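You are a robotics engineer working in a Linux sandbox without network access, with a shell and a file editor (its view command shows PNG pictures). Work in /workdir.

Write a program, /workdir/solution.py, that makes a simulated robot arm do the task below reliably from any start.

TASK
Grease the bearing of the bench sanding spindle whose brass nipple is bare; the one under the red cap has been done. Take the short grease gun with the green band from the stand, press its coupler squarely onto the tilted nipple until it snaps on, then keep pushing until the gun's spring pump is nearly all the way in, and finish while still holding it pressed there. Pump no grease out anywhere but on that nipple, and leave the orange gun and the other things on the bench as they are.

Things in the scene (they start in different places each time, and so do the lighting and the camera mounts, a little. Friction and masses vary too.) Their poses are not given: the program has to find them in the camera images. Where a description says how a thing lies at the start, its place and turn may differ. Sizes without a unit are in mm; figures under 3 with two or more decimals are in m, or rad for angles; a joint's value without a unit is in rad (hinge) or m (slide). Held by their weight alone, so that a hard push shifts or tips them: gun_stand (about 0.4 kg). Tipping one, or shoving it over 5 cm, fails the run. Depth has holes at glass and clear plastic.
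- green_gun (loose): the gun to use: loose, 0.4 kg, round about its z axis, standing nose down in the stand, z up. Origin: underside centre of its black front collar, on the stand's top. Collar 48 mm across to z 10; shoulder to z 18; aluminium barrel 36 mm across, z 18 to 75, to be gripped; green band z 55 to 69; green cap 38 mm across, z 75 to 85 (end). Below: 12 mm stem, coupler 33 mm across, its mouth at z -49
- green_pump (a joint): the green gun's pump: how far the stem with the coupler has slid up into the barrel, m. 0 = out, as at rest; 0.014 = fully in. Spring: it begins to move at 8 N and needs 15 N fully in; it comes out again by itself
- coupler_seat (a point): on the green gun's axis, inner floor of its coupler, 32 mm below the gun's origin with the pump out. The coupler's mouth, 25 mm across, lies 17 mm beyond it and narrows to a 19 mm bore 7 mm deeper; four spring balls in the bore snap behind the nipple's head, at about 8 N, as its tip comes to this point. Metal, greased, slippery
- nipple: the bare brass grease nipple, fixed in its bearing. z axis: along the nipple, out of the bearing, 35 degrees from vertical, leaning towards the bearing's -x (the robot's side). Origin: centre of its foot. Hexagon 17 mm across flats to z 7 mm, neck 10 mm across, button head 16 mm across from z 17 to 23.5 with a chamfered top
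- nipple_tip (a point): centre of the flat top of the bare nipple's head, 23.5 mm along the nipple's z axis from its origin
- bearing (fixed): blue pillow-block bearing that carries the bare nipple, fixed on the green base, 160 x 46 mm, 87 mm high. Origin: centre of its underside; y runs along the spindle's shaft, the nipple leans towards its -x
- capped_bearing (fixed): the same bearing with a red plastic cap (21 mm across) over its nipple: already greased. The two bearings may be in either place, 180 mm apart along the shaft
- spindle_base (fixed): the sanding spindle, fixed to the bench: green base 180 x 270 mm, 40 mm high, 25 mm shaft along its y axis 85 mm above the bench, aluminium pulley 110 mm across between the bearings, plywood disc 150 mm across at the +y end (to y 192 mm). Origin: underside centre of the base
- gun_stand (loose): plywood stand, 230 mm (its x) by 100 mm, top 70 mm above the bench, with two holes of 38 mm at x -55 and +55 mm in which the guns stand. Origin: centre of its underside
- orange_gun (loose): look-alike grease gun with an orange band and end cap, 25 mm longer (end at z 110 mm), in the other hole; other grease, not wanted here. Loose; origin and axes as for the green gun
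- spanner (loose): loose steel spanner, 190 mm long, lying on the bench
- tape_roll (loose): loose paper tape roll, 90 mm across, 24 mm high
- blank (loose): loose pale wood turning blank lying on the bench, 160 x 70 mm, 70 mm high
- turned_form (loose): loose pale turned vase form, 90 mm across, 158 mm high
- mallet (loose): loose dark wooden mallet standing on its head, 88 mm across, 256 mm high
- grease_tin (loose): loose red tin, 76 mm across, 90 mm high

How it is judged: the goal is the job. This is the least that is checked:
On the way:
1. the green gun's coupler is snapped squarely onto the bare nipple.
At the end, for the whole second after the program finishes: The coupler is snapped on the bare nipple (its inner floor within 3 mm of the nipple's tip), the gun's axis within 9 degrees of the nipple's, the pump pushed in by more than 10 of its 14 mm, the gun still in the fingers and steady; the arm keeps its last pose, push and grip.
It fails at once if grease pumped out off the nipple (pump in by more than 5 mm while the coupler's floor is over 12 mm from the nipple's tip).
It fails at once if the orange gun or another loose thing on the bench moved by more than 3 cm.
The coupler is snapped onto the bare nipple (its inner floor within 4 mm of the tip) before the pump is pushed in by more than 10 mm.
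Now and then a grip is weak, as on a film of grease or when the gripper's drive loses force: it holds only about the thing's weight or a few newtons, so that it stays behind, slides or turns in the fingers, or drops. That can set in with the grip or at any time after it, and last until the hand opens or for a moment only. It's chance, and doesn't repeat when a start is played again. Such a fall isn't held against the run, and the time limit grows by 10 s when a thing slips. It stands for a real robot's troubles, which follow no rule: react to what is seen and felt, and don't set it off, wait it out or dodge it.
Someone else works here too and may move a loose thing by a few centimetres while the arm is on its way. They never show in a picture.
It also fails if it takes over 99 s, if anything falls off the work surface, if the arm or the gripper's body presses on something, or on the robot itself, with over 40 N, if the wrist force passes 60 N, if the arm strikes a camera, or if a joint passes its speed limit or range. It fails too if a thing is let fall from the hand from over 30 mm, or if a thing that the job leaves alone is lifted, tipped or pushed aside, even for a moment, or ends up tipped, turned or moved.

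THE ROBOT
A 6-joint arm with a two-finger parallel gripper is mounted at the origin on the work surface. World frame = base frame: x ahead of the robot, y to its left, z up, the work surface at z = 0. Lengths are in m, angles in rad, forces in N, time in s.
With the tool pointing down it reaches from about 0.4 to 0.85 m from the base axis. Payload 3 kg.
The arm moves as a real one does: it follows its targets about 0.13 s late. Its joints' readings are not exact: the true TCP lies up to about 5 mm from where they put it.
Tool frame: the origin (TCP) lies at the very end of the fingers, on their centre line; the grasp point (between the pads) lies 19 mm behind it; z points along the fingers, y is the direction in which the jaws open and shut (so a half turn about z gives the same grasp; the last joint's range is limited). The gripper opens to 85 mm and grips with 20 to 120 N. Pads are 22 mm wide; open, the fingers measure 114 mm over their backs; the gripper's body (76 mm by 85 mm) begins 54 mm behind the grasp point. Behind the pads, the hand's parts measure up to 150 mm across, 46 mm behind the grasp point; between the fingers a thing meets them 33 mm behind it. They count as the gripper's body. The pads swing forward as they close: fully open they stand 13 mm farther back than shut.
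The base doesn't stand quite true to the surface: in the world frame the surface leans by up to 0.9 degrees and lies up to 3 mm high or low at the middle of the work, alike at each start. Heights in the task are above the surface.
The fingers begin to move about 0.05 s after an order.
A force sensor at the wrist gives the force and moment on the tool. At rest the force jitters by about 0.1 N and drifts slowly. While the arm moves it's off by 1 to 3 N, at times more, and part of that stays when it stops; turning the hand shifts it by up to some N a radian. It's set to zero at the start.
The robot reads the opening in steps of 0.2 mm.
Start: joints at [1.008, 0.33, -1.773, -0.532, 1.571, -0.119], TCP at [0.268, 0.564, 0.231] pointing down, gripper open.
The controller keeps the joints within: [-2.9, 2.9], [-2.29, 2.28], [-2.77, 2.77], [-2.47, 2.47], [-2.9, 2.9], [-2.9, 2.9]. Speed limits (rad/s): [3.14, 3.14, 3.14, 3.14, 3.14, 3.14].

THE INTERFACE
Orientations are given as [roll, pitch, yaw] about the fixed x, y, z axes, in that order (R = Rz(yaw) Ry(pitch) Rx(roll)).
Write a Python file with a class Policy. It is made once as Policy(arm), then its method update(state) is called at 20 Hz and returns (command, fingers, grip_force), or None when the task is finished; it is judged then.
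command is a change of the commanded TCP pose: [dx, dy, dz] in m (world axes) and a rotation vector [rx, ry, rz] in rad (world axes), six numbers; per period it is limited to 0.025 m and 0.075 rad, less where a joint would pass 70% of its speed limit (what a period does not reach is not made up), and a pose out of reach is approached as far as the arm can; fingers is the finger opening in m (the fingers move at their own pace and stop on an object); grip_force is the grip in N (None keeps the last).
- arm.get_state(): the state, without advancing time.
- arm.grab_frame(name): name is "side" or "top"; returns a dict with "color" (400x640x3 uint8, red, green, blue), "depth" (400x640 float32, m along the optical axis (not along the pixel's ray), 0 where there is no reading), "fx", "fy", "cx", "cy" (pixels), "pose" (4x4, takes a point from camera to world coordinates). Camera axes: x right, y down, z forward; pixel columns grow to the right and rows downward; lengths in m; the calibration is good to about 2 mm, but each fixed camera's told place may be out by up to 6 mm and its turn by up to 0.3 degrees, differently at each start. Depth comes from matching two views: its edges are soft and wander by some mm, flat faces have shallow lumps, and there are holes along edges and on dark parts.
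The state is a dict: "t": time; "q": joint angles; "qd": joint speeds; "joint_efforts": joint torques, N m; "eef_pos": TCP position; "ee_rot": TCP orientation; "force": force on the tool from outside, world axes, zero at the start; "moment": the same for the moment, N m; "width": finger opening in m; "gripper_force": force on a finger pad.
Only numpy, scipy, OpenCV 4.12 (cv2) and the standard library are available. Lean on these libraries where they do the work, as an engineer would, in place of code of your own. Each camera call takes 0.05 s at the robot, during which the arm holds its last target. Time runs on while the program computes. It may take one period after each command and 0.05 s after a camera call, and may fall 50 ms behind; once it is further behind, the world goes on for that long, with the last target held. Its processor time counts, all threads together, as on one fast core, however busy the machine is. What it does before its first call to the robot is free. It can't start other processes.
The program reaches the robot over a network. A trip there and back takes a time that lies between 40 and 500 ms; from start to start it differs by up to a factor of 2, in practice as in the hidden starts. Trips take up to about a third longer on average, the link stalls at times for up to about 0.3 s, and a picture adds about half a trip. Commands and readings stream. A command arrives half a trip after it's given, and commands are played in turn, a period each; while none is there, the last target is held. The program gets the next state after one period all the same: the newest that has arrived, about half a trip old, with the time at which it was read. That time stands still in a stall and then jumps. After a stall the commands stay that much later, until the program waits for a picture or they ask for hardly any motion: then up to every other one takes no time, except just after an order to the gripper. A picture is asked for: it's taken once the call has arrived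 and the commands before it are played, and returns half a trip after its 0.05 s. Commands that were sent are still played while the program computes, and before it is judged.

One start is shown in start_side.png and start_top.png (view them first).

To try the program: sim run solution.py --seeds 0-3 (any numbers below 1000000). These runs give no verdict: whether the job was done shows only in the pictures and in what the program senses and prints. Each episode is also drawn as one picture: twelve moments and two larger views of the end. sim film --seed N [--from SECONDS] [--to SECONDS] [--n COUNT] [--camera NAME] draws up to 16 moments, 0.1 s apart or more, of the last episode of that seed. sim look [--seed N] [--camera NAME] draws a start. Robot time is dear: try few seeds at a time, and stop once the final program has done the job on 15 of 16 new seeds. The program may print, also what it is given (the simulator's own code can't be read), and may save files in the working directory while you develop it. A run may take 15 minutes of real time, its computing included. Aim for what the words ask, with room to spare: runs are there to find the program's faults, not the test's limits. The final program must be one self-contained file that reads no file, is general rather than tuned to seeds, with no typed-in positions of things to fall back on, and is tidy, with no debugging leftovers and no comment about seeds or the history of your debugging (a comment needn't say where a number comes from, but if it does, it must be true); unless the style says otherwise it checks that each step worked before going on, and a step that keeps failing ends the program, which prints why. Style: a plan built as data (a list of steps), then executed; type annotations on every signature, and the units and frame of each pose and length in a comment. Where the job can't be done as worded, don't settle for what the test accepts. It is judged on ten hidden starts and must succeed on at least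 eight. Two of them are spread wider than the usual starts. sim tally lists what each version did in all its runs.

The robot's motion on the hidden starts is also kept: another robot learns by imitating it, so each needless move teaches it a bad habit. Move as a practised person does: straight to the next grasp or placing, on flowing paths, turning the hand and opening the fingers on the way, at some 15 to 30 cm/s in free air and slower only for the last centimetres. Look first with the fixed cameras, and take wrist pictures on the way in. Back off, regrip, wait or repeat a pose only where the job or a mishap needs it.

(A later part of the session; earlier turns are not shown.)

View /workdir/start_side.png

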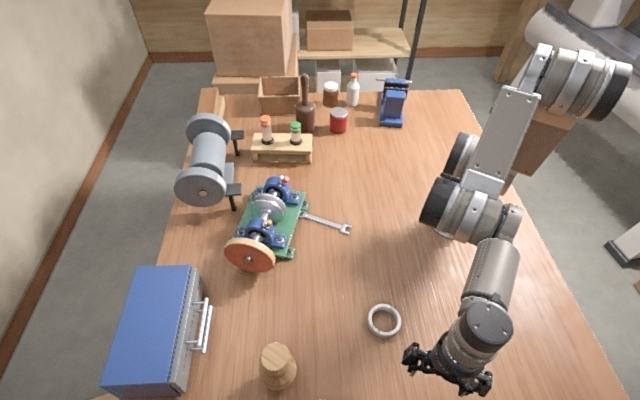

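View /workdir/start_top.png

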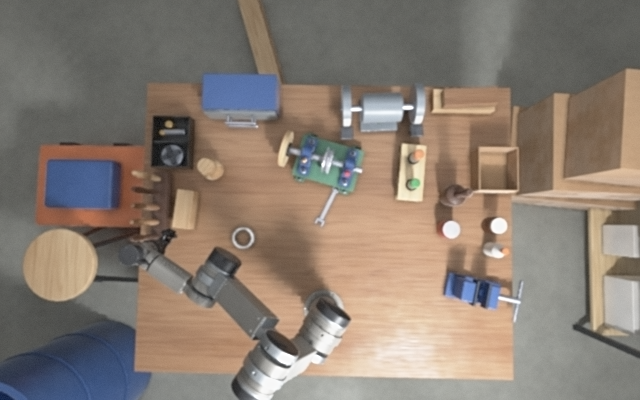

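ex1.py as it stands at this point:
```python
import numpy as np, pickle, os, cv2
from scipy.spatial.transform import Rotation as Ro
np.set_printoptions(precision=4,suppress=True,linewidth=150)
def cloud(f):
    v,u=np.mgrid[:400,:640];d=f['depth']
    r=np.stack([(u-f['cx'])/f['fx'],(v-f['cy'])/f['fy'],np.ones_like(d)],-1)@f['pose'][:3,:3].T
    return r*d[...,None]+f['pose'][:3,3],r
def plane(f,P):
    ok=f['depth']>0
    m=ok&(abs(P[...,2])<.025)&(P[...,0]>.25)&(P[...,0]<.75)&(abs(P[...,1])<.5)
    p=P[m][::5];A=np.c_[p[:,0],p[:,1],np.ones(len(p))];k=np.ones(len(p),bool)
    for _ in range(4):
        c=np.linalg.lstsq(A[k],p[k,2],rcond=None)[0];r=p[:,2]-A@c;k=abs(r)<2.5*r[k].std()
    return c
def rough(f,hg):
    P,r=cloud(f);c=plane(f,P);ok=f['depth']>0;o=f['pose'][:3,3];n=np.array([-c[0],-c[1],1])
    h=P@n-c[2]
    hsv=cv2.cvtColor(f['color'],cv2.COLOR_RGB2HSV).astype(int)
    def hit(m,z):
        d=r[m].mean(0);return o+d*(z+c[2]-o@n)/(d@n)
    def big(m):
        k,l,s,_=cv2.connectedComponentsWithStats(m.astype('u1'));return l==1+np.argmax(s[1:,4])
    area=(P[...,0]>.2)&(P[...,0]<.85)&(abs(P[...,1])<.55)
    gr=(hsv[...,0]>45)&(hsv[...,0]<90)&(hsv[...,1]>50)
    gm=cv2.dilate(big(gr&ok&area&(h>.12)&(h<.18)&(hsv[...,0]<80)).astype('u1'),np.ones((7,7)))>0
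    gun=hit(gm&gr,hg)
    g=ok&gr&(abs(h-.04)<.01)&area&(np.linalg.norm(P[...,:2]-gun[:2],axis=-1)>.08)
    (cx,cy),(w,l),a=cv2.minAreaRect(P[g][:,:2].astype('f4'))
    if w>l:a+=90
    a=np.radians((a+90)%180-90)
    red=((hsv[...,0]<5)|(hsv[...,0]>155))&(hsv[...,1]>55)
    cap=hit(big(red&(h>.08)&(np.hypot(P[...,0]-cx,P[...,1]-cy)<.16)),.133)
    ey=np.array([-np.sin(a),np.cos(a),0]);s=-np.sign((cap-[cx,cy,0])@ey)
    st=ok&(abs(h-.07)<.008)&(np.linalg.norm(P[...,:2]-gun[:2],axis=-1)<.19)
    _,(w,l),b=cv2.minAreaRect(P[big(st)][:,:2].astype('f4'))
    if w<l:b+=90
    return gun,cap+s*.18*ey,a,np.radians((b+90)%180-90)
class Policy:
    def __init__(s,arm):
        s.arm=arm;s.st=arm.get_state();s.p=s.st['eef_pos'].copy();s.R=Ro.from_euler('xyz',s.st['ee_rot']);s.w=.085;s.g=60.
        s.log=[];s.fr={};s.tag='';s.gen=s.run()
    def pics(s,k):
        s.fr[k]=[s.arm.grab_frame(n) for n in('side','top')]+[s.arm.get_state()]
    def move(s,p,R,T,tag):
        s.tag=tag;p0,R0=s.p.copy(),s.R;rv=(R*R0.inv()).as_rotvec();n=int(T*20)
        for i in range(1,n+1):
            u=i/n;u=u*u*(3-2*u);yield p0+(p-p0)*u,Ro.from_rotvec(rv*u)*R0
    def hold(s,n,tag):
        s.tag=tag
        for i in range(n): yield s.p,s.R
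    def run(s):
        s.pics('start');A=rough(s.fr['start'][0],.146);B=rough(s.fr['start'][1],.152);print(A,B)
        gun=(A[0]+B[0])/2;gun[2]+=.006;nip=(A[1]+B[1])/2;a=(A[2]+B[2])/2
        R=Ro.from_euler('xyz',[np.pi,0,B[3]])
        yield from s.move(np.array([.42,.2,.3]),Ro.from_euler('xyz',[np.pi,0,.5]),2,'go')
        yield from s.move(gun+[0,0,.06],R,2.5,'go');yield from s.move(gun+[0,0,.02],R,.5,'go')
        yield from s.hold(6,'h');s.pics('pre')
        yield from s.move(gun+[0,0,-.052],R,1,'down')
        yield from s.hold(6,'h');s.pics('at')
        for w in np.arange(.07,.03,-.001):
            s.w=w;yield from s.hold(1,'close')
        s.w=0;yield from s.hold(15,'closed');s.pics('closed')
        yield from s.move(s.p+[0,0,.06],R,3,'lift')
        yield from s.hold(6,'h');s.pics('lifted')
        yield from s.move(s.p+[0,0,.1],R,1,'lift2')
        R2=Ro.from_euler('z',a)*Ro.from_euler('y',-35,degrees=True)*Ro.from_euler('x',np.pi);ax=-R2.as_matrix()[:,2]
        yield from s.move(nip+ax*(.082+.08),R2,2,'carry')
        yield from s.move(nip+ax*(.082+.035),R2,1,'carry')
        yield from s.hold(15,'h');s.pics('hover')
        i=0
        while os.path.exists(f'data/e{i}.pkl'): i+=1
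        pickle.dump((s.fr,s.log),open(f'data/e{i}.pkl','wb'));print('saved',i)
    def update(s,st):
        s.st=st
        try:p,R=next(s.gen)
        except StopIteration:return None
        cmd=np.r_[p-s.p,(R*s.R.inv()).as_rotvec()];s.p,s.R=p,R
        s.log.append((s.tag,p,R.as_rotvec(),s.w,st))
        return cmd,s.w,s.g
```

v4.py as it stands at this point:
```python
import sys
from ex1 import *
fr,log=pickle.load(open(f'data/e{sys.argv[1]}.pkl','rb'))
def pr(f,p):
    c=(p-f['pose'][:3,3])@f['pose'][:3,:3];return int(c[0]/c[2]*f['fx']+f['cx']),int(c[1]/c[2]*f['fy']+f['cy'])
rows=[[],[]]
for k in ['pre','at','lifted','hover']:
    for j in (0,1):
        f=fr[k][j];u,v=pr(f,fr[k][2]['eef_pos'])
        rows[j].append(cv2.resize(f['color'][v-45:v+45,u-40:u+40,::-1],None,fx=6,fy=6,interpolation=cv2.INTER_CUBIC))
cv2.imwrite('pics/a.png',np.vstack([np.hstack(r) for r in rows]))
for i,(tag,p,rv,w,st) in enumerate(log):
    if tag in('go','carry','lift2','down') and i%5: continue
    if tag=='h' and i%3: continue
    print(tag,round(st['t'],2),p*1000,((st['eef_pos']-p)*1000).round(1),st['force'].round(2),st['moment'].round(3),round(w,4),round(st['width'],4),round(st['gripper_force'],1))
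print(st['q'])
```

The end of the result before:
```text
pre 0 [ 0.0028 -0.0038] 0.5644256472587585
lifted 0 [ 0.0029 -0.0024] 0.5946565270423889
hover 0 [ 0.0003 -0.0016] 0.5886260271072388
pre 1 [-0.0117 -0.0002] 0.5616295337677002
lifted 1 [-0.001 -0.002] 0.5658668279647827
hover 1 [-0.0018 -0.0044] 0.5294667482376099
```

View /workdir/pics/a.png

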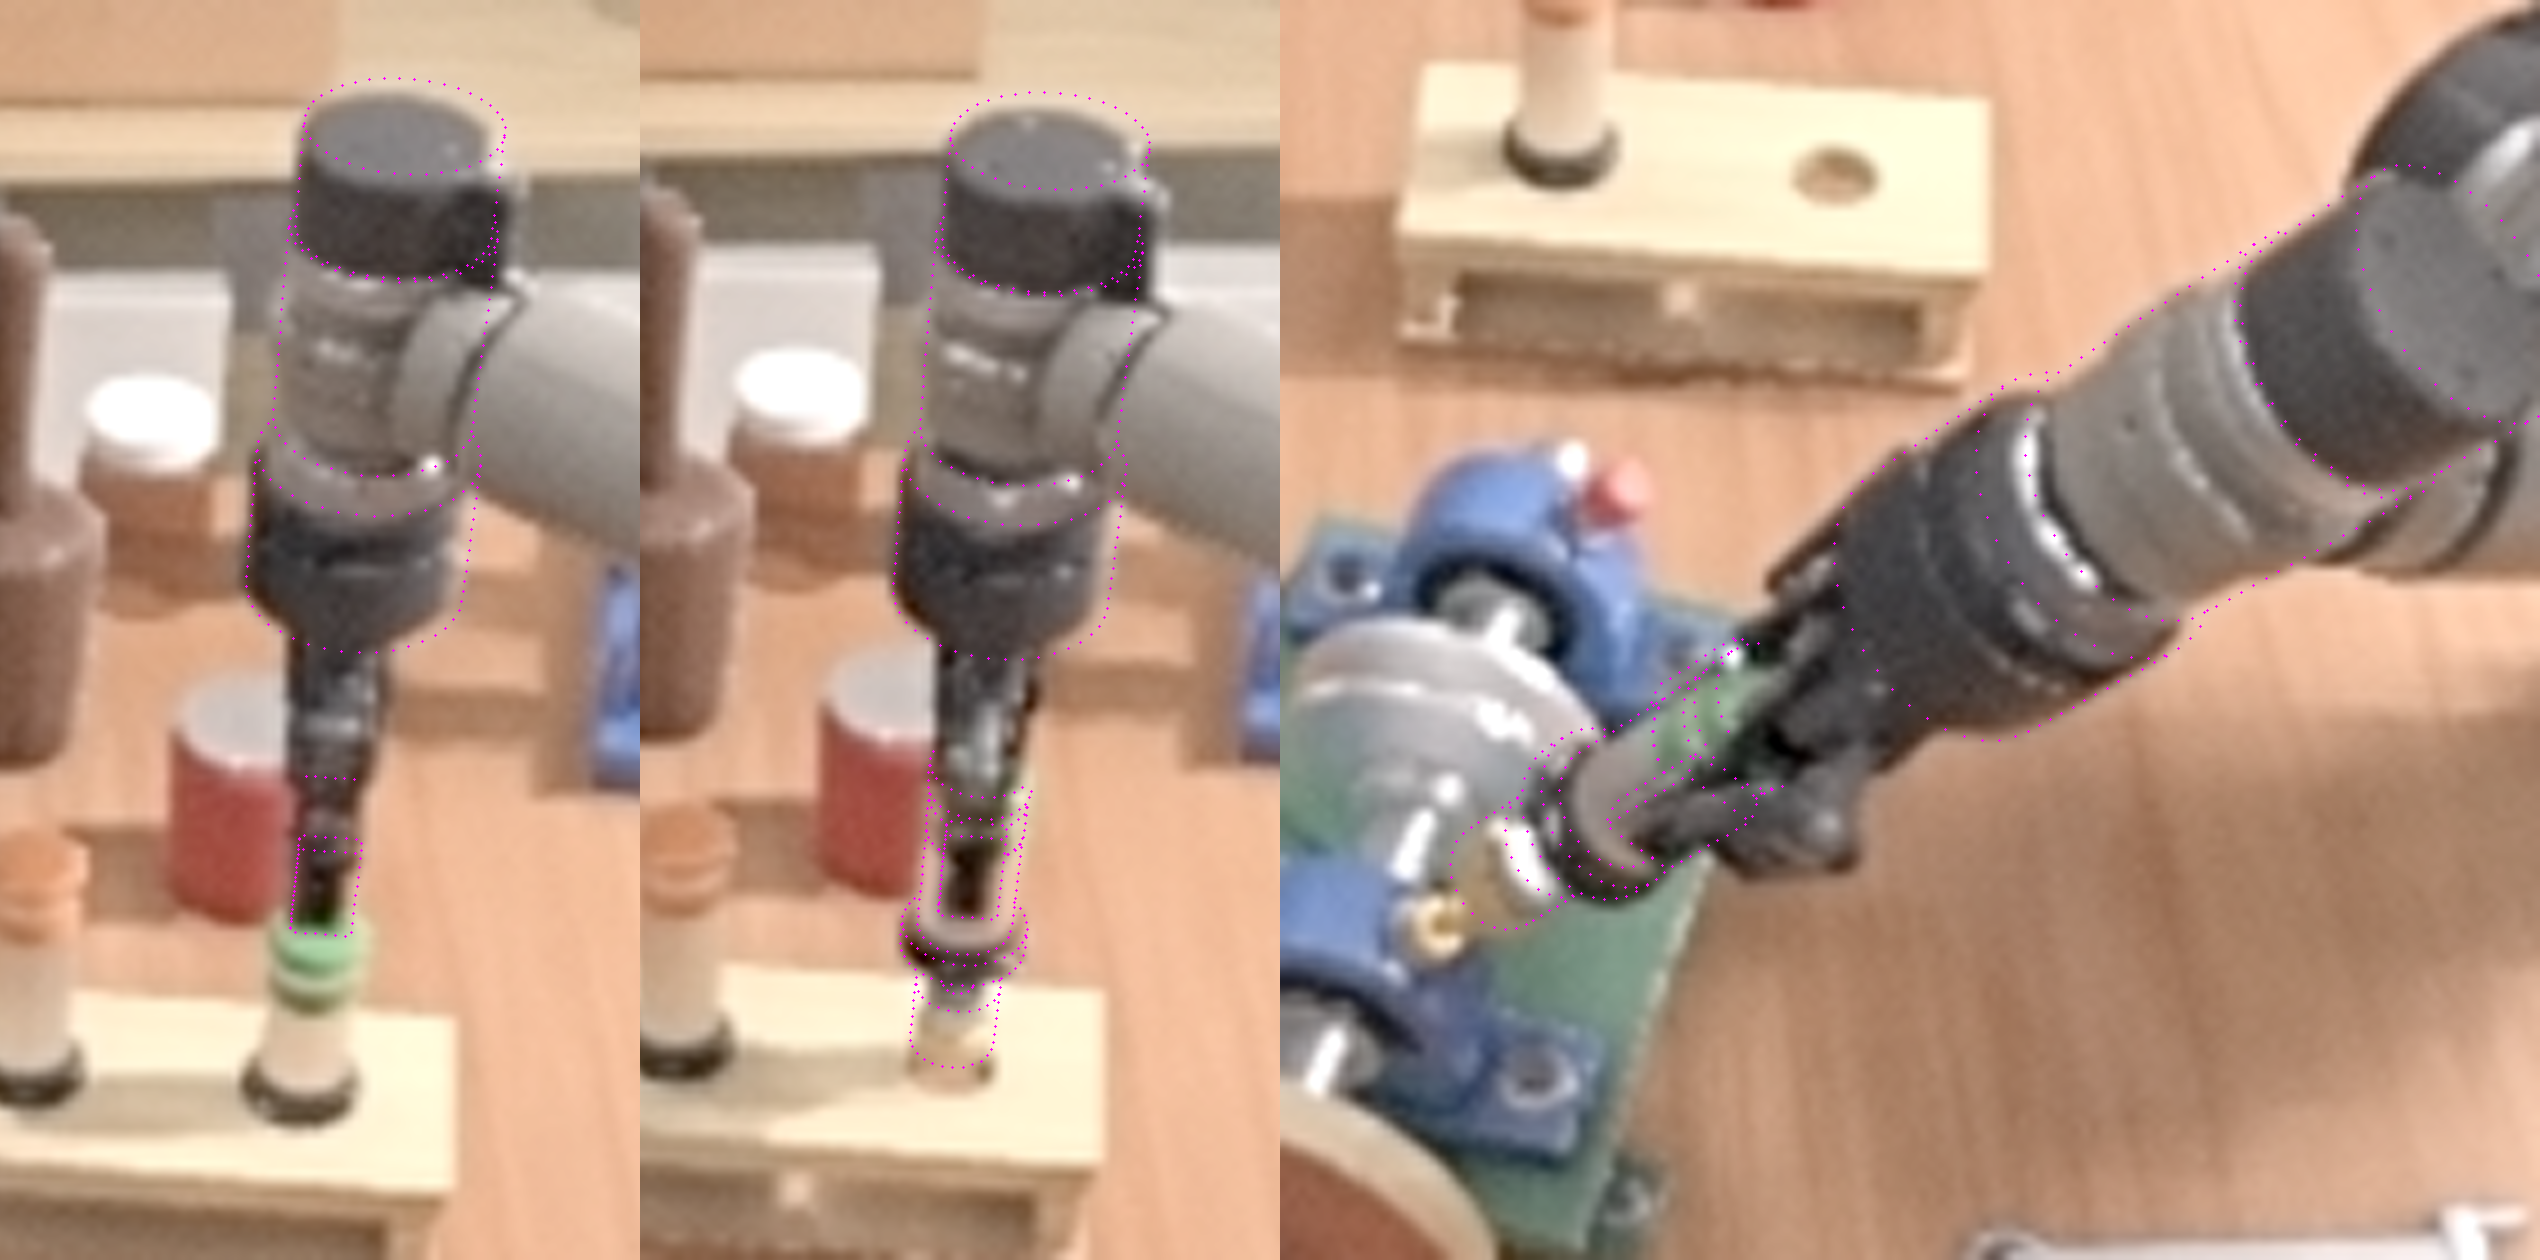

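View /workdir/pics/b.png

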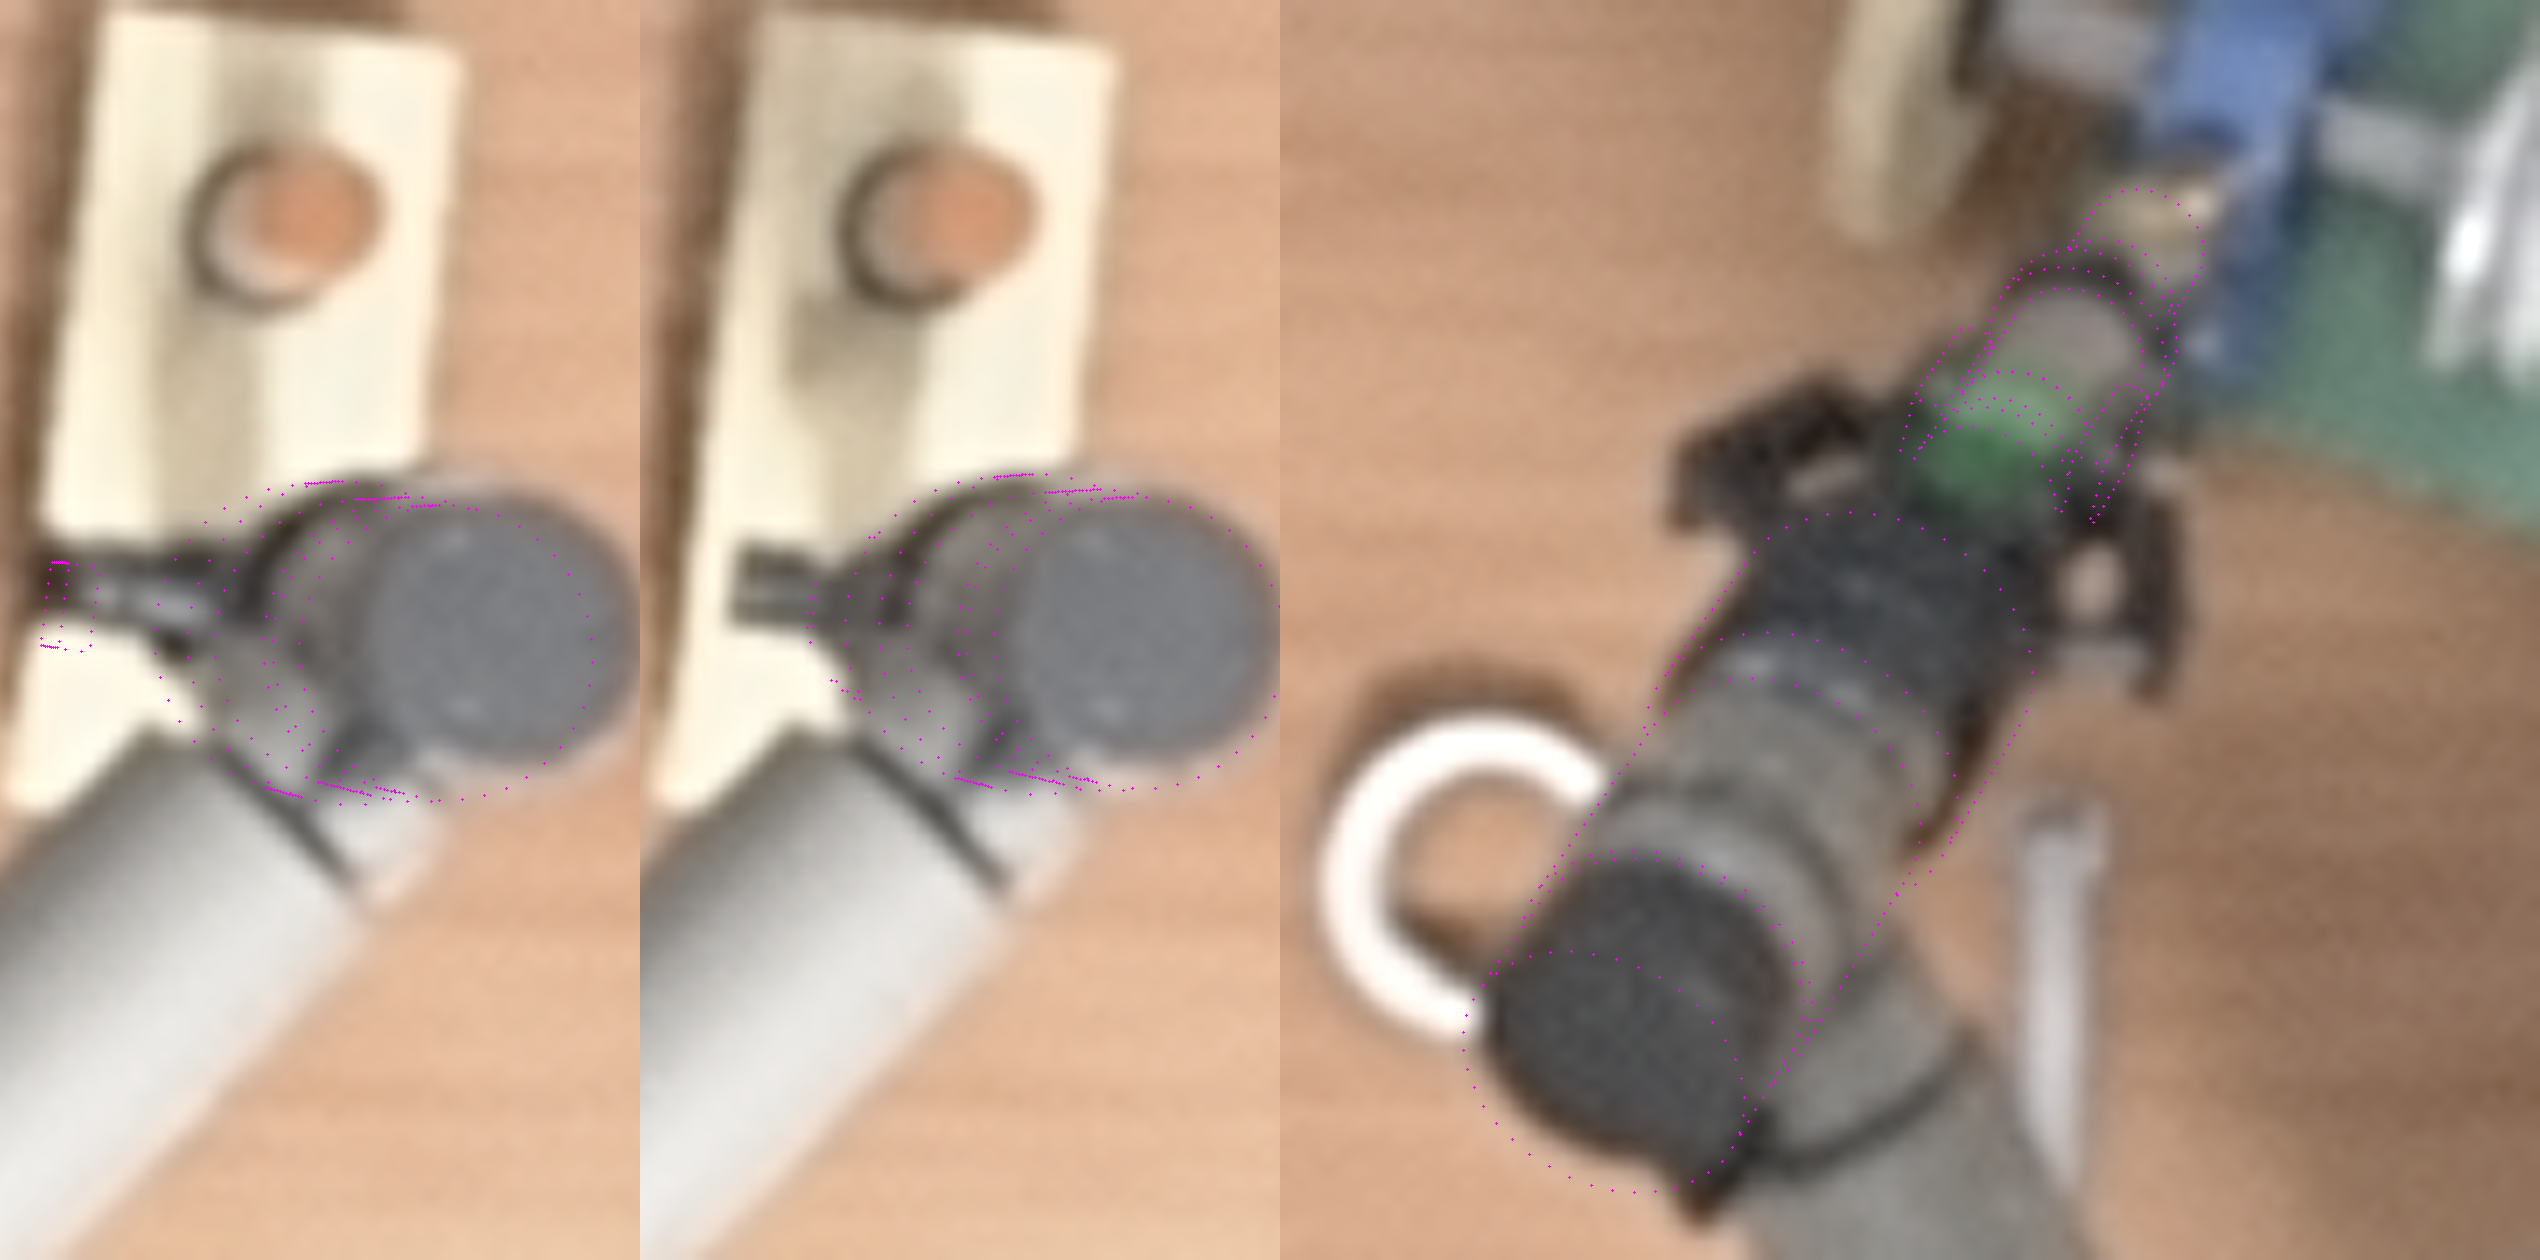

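```bash
cd /workdir; python3 - <<'E'
s=open('ex1.py').read()
a=s.index("        R=Ro.from_euler('xyz',[np.pi,0,B[3]])");b=s.index("        i=0\n")
s=s[:a]+'''        be=np.radians(30);R=Ro.from_euler('z',B[3])*Ro.from_euler('y',be)*Ro.from_euler('x',np.pi)
        g=gun+[0,0,-.025]+R.apply([0,0.004,.019])
        yield from s.move(np.array([.5,.2,.28]),Ro.from_euler('xyz',[np.pi,0,.5]),2,'go')
        yield from s.move(g+[0,0,.12],R,2.5,'go');yield from s.move(g+[0,0,.08],R,.5,'go')
        yield from s.hold(6,'h');s.pics('pre')
        yield from s.move(g,R,1,'down')
        yield from s.hold(6,'h')
        for w in np.arange(.06,.03,-.002):
            s.w=w;yield from s.hold(1,'close')
        s.w=0;yield from s.hold(15,'closed');s.pics('closed')
        yield from s.move(s.p+[0,0,.06],R,2,'lift')
        yield from s.move(s.p+[0,0,.15],R,1,'lift2')
        E=lambda z,y,x:Ro.from_euler('z',z,degrees=True)*Ro.from_euler('x',x,degrees=True)*Ro.from_euler('y',y,degrees=True)*Ro.from_euler('x',np.pi)
        for k,(p,r,T) in enumerate([([.55,.3,.42],E(0,0,0),3),([.55,.38,.42],E(0,0,40),1.5),([.55,.36,.42],E(0,0,40)*Ro.from_euler('z',-1.57),1.5),([.62,.3,.38],E(0,-30,0),2)]):
            yield from s.move(np.array(p),r,T,'carry');yield from s.hold(8,'h');s.pics(f'cal{k}')
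        R2=Ro.from_euler('z',a)*Ro.from_euler('y',-35,degrees=True);ax=R2.as_matrix()[:,2];R2=R2*Ro.from_euler('y',be)*Ro.from_euler('x',np.pi)
        yield from s.move(nip+ax*(.109+.06)+R2.apply([0,0,.019]),R2,2,'carry')
        yield from s.move(nip+ax*(.109+.025)+R2.apply([0,0,.019]),R2,1,'carry')
        yield from s.hold(8,'h');s.pics('hover')
'''+s[b:]
open('ex2.py','w').write(s)
E
sim run ex2.py --seeds 12-12
sed -i "s/for k in \['pre','at','lifted','hover'\]/for k in list(fr)[1:]/; s/v-45:v+45,u-40:u+40/v-45:v+45,u-40:u+40/" v4.py; python3 v4.py 1 | tr -s ' ' | grep -v -e ^go -e ^carry | cut -d' ' -f1,2,6- 
```

```text
seed 12: ran (34.17 s, 0.22 s of it while the program computed)
  peaks (forces smoothed over 0.04 s; joint_speed as a share of its limit): {'wrist_N': 16.98, 'joint_speed': 0.49}
  printed:
    (array([ 0.4482, -0.364 ,  0.1563]), array([0.4258, 0.2248, 0.1397]), np.float64(0.1976403916744803), np.float64(0.4791722884782469)) (array([ 0.4425, -0.3673,  0.1473]), array([0.4317, 0.2196, 0.1265]), np.float64(0.145829990826561), np.float64(0.5060668532471709))
    saved 1
seed 12 drawn, picture: /workdir/pics/film_6_12.png
1 run
h 6.22 196.3008] [ 0.1 0.9 39.4] [-0.91 0.83 0.3 ] [ 0.174 -0.288 0.01 ] 0.085 0.085 0.0
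h 6.34 196.3008] [ 2.6 -1.6 35.6] [0.18 0.27 1.41] [ 0.135 -0.288 0.037] 0.085 0.085 0.0
down 7.62 183.8008] [ 0.1 0.2 13.1] [-0.17 0.69 0.54] [ 0.17 -0.301 0.015] 0.085 0.085 0.0
down 7.93 156.3008] [-0.1 0.4 40.1] [-0.17 0.67 0.51] [ 0.189 -0.298 0.01 ] 0.085 0.085 0.0
down 8.19 128.8008] [ 0.1 0.2 55.6] [-0.12 1.02 0.38] [ 0.169 -0.297 0.015] 0.085 0.085 0.0
down 8.44 116.3008] [ 0.1 0.2 45.7] [-0.12 0.74 0.71] [ 0.163 -0.303 0.025] 0.085 0.085 0.0
h 8.49 116.3008] [ 0.1 0.2 40.2] [0.16 0.95 0.28] [ 0.159 -0.305 0.017] 0.085 0.085 0.0
h 8.59 116.3008] [ 0.1 0.2 28.8] [-0.38 0.03 -0.22] [ 0.167 -0.302 0.021] 0.085 0.085 0.0
close 8.78 116.3008] [-0. 0.3 10.7] [-0.46 0.84 -0.08] [ 0.174 -0.315 0.024] 0.06 0.085 0.0
close 8.82 116.3008] [-0. 0.3 7.1] [-0.01 0.78 0.12] [ 0.186 -0.312 0.024] 0.058 0.085 0.0
close 8.9 116.3008] [-0.1 0.3 3.2] [-0.52 0.25 0.22] [ 0.181 -0.32 0.022] 0.056 0.085 0.0
close 8.95 116.3008] [-0. 0.3 1.8] [-0.35 0.18 0.05] [ 0.18 -0.311 0.016] 0.054 0.085 0.0
close 8.96 116.3008] [-0.1 0.3 1.6] [-0.43 0.22 -0.03] [ 0.182 -0.314 0.022] 0.052 0.085 0.0
close 9.01 116.3008] [0. 0.3 1. ] [-0.24 0.29 0.29] [ 0.176 -0.313 0.019] 0.05 0.085 0.0
close 9.06 116.3008] [0. 0.2 0.8] [-0.08 0.67 0.51] [ 0.179 -0.313 0.012] 0.048 0.085 0.0
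close 9.11 116.3008] [0.1 0.2 0.7] [-0.23 0.58 0.37] [ 0.177 -0.311 0.017] 0.046 0.085 0.0
close 9.16 116.3008] [0.1 0.2 0.7] [-0.21 0.51 0.25] [ 0.18 -0.313 0.018] 0.044 0.085 0.0
close 9.23 116.3008] [0.1 0.2 0.7] [-0.33 0.48 0.74] [ 0.178 -0.308 0.017] 0.042 0.0783 0.0
close 9.28 116.3008] [0.1 0.2 0.7] [-0.33 0.62 0.56] [ 0.179 -0.306 0.02 ] 0.04 0.0716 0.0
close 9.33 116.3008] [0.1 0.2 0.7] [-0.4 0.52 0.74] [ 0.177 -0.312 0.019] 0.038 0.0646 0.0
close 9.39 116.3008] [0.1 0.2 0.7] [-0.14 0.66 0.61] [ 0.184 -0.308 0.024] 0.036 0.0562 0.0
close 9.44 116.3008] [0.1 0.3 0.6] [-0.23 0.54 0.48] [ 0.171 -0.31 0.019] 0.034 0.0523 0.0
close 9.49 116.3008] [0.1 0.2 0.6] [-0.25 0.63 0.45] [ 0.183 -0.311 0.019] 0.032 0.0502 0.0
closed 9.54 116.3008] [0.1 0.2 0.6] [-0.05 0.81 0.55] [ 0.182 -0.305 0.015] 0 0.0483 0.0
closed 9.59 116.3008] [0.1 0.3 0.6] [-0.24 0.6 0.61] [ 0.178 -0.312 0.015] 0 0.0462 0.0
closed 9.62 116.3008] [0.1 0.2 0.7] [-0.11 0.71 0.65] [ 0.181 -0.311 0.017] 0 0.0449 0.0
closed 9.68 116.3008] [0.1 0.2 0.6] [-0.12 0.56 0.58] [ 0.178 -0.313 0.016] 0 0.0428 0.0
closed 9.72 116.3008] [0.1 0.2 0.7] [-0.16 0.34 0.52] [ 0.175 -0.311 0.019] 0 0.0409 0.0
closed 9.78 116.3008] [0.1 0.2 0.6] [-0.3 0.83 0.52] [ 0.175 -0.31 0.019] 0 0.0388 0.0
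closed 9.84 116.3008] [0.1 0.2 0.7] [0.2 1.94 5.71] [ 0.17 0.034 -0.056] 0 0.0365 11.9
closed 9.89 116.3008] [ 0.2 -0. 0.9] [3.01 0.48 6.01] [-0.236 -0.528 0.242] 0 0.0351 50.5
closed 9.95 116.3008] [0.3 0. 0.9] [ 1.72 -0.34 3.75] [-0.245 -0.528 0.225] 0 0.035 59.0
closed 10.0 116.3008] [0.3 0. 0.9] [ 1.98 -0.08 3.73] [-0.241 -0.513 0.229] 0 0.035 58.9
closed 10.04 116.3008] [0.3 0. 1. ] [ 1.87 -0.19 4.07] [-0.241 -0.514 0.22 ] 0 0.035 58.9
closed 10.09 116.3008] [0.3 0. 0.9] [ 1.96 -0.11 3.64] [-0.236 -0.515 0.218] 0 0.035 58.9
closed 10.15 116.3008] [ 0.3 -0. 1. ] [ 1.77 -0.02 3.69] [-0.246 -0.514 0.221] 0 0.035 58.9
closed 10.2 116.3008] [ 0.2 -0. 0.9] [ 1.92 -0.11 3.73] [-0.244 -0.516 0.225] 0 0.035 58.9
closed 10.23 116.3008] [0.3 0. 0.9] [ 1.91 -0.16 3.78] [-0.24 -0.522 0.222] 0 0.035 58.9
lift 10.23 116.4115] [0.3 0. 0.8] [ 1.91 -0.16 3.78] [-0.24 -0.522 0.222] 0 0.035 58.9
lift 11.4 116.7358] [ 0.3 -0. 0.5] [1.73 0.09 3.9 ] [-0.232 -0.517 0.218] 0 0.035 58.9
lift 11.44 117.2627] [ 0.3 -0. 0. ] [ 1.78 -0.2 3.82] [-0.239 -0.517 0.221] 0 0.035 58.9
lift 11.49 117.9808] [ 0.3 0. -0.7] [ 1.97 -0.21 3.71] [-0.246 -0.519 0.223] 0 0.035 58.9
lift 11.56 118.879 ] [ 0.3 0. -1.6] [ 1.77 -0.27 3.8 ] [-0.238 -0.52 0.226] 0 0.035 58.9
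lift 11.61 119.9458] [ 0.3 0. -2.7] [1.83 0.04 3.75] [-0.246 -0.518 0.221] 0 0.035 58.9
lift 11.67 121.1702] [ 0.3 0. -3.9] [2.02 0.06 3.91] [-0.247 -0.519 0.228] 0 0.035 58.9
lift 11.72 122.5408] [ 0.3 -0. -5.3] [ 2.1 -0.05 3.88] [-0.238 -0.515 0.228] 0 0.035 58.9
lift 11.75 124.0465] [ 0.3 -0. -6.8] [ 1.88 -0.17 3.84] [-0.244 -0.519 0.226] 0 0.035 58.9
lift 11.8 125.6758] [ 0.3 -0. -8.4] [1.76 0.07 3.74] [-0.243 -0.52 0.226] 0 0.035 58.9
lift 11.85 127.4177] [ 0.3 0. -10.1] [ 1.99 -0.02 3.75] [-0.242 -0.521 0.231] 0 0.035 58.9
lift 11.9 129.2608] [ 0.3 0. -12. ] [ 2.05 -0.08 3.69] [-0.236 -0.519 0.223] 0 0.035 58.9
lift 11.93 131.194 ] [ 0.3 -0. -13.9] [ 1.96 -0.22 3.6 ] [-0.24 -0.522 0.22 ] 0 0.035 58.9
lift 11.98 133.2058] [ 0.3 0. -16. ] [ 1.97 -0.2 3.88] [-0.237 -0.522 0.224] 0 0.035 58.9
lift 12.03 135.2852] [ 0.1 0.1 -18.1] [ 5.8 -1.7 15.55] [-1.27 -0.37 0.575] 0 0.035 60.4
lift 12.1 137.4208] [ -0.4 0.3 -20.3] [ 6.57 -1.98 14.24] [-1.154 -0.61 0.491] 0 0.035 60.2
lift 12.15 139.6015] [ -1.1 0.8 -22.3] [ 4.26 -2.4 8.74] [-0.995 -0.667 0.446] 0 0.035 59.7
lift 12.19 141.8158] [ -1.7 1.3 -24.5] [ 2.61 -1.52 2.98] [-0.498 -0.78 0.324] 0 0.035 59.0
lift 12.24 144.0527] [ -2.5 2. -26.4] [ 0.1 0.2 -3.47] [ 0.299 -0.684 0.046] 0 0.035 59.6
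lift 12.32 146.3008] [ -3.6 2.8 -27.1] [-0.46 0.66 -3.76] [ 0.362 -0.646 0.012] 0 0.035 59.7
lift 12.36 148.549 ] [ -3.4 2.7 -27.4] [ 0.1 0.58 -4.39] [ 0.37 -0.644 -0.001] 0 0.035 59.8
lift 12.41 150.7858] [ -2.7 2.1 -26.5] [-0.46 0.55 -3.93] [ 0.333 -0.661 0.035] 0 0.035 59.8
lift 12.46 153.0002] [ -2. 1.6 -25.5] [-0.18 0.56 -3.71] [ 0.334 -0.653 0.032] 0 0.035 59.8
lift 12.51 155.1808] [ -1.6 1.2 -24.8] [ 0. 0.71 -3.37] [ 0.336 -0.651 0.028] 0 0.035 59.8
lift 12.56 157.3165] [ -1.2 1. -24.1] [-0.11 0.99 -3.64] [ 0.338 -0.647 0.031] 0 0.035 59.8
lift 12.61 159.3958] [ -0.9 0.7 -23.5] [-0.33 0.78 -3.11] [ 0.33 -0.646 0.029] 0 0.035 59.8
lift 12.66 161.4077] [ -0.7 0.6 -23. ] [-0.62 0.45 -3.56] [ 0.337 -0.649 0.029] 0 0.035 59.8
lift 12.71 163.3408] [ -0.6 0.4 -22.4] [-0.29 0.88 -3.94] [ 0.339 -0.646 0.032] 0 0.035 59.8
lift 12.76 165.184 ] [ -0.3 0.5 -21.9] [-0.24 0.73 -3.3 ] [ 0.36 -0.662 0.024] 0 0.035 59.8
lift 12.79 166.9258] [ -0.2 0.6 -22. ] [-0.41 0.68 -3.47] [ 0.356 -0.644 0.025] 0 0.035 59.8
lift 12.84 168.5552] [ -0.2 0.4 -21.3] [-0.32 0.85 -3.22] [ 0.385 -0.678 0.017] 0 0.035 59.8
lift 12.88 170.0608] [ -0.3 0.2 -21.2] [-0.06 0.71 -3.14] [ 0.33 -0.639 0.027] 0 0.035 59.8
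lift 12.97 171.4315] [ -0.4 -0. -18.4] [ 0.05 0.58 -4.11] [ 0.336 -0.636 0.026] 0 0.035 59.8
lift 13.01 172.6558] [ -0.4 -0.1 -17.7] [-0.02 0.59 -3.57] [ 0.348 -0.635 0.024] 0 0.035 59.8
lift 13.06 173.7227] [ -0.4 -0.1 -16.6] [ 0.14 0.55 -3.76] [ 0.356 -0.632 0.019] 0 0.035 59.8
lift 13.11 174.6208] [ -0.4 -0.1 -15.4] [ 0.06 0.93 -3.65] [ 0.373 -0.631 0.014] 0 0.035 59.8
lift 13.15 175.339 ] [ -0.3 -0.1 -14.4] [-0.22 0.77 -3.59] [ 0.374 -0.616 0.019] 0 0.035 59.8
lift 13.2 175.8658] [ -0.3 -0.1 -13.2] [-0.14 0.57 -3.45] [ 0.394 -0.615 0.005] 0 0.035 59.8
lift 13.24 176.1902] [ -0.2 -0.1 -12.1] [ 0.11 0.21 -3.66] [ 0.369 -0.639 0.023] 0 0.035 59.8
lift 13.29 176.3008] [ -0.2 0.1 -10.6] [-0.16 0.75 -3.94] [ 0.363 -0.638 0.024] 0 0.035 59.8
lift2 13.47 191.9008] [ -0.2 0. -20.7] [-0.3 0.57 -3.73] [ 0.339 -0.643 0.026] 0 0.035 59.8
lift2 13.75 240.0883] [ -0.2 0. -64. ] [ 0.05 0.57 -3.25] [ 0.343 -0.639 0.026] 0 0.035 59.8
lift2 14.0 293.9008] [ -0.3 0.2 -108.5] [ 0.01 0.96 -4.66] [ 0.375 -0.689 0.022] 0 0.035 59.8
lift2 14.27 325.2133] [ 0.1 -0.1 -95.4] [-0.08 -0.18 -3.77] [ 0.351 -0.647 0.022] 0 0.035 59.8
h 17.36 [-13.1 -54.6 -5.9] [ 0.2 0.75 -4.25] [ 0.024 -0.016 0.017] 0 0.035 59.9
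h 17.46 [-10.2 -37.2 -3.4] [-0.59 0.96 -3.41] [ 0.031 -0.002 0.014] 0 0.035 59.9
h 17.66 [ -4.6 -11.6 0.2] [-0.35 1.27 -3.82] [0.033 0.019 0.021] 0 0.035 59.9
h 20.37 [ -0.3 -13.7 -0.8] [ 0.11 1.17 -3.78] [-0.849 0.059 -0.001] 0 0.035 60.0
h 20.52 [-1.1 -5.1 2.7] [ 0.76 1.52 -2.84] [-0.935 0.065 0.003] 0 0.035 60.0
h 20.65 [-1.5 0.3 4.3] [ 0.36 0.9 -3.26] [-0.984 0.074 0.01 ] 0 0.035 60.0
h 23.38 [ 2.5 3.8 -2.8] [ 0.14 0.54 -3.49] [-1.05 0.012 -0.015] 0 0.035 60.3
h 23.52 [ 2.5 2. -2.7] [ 0.2 0.26 -4.49] [-1.051 0.011 -0.012] 0 0.035 60.3
h 26.89 [-6.7 0.3 5.4] [ 0.66 0.62 -3.5 ] [-0.182 0.833 -0.031] 0 0.035 60.2
h 27.05 [-3.3 -2.6 3.5] [ 0.93 0.74 -3.22] [-0.107 0.835 -0.02 ] 0 0.035 60.2
h 31.26 [-15. -2.5 22.4] [ 0.64 1.36 -3.6 ] [-0.07 0.192 0.002] 0 0.035 60.0
h 31.42 [-10.3 -1.6 15.5] [ 0. 0.55 -3.2 ] [-0.073 0.192 -0.001] 0 0.035 60.0
h 31.57 [-5.7 -0.8 8.8] [-0.35 0.19 -3.43] [-0.064 0.179 0.007] 0 0.035 60.0
[ 0.3643 1.5537 0.2065]
```

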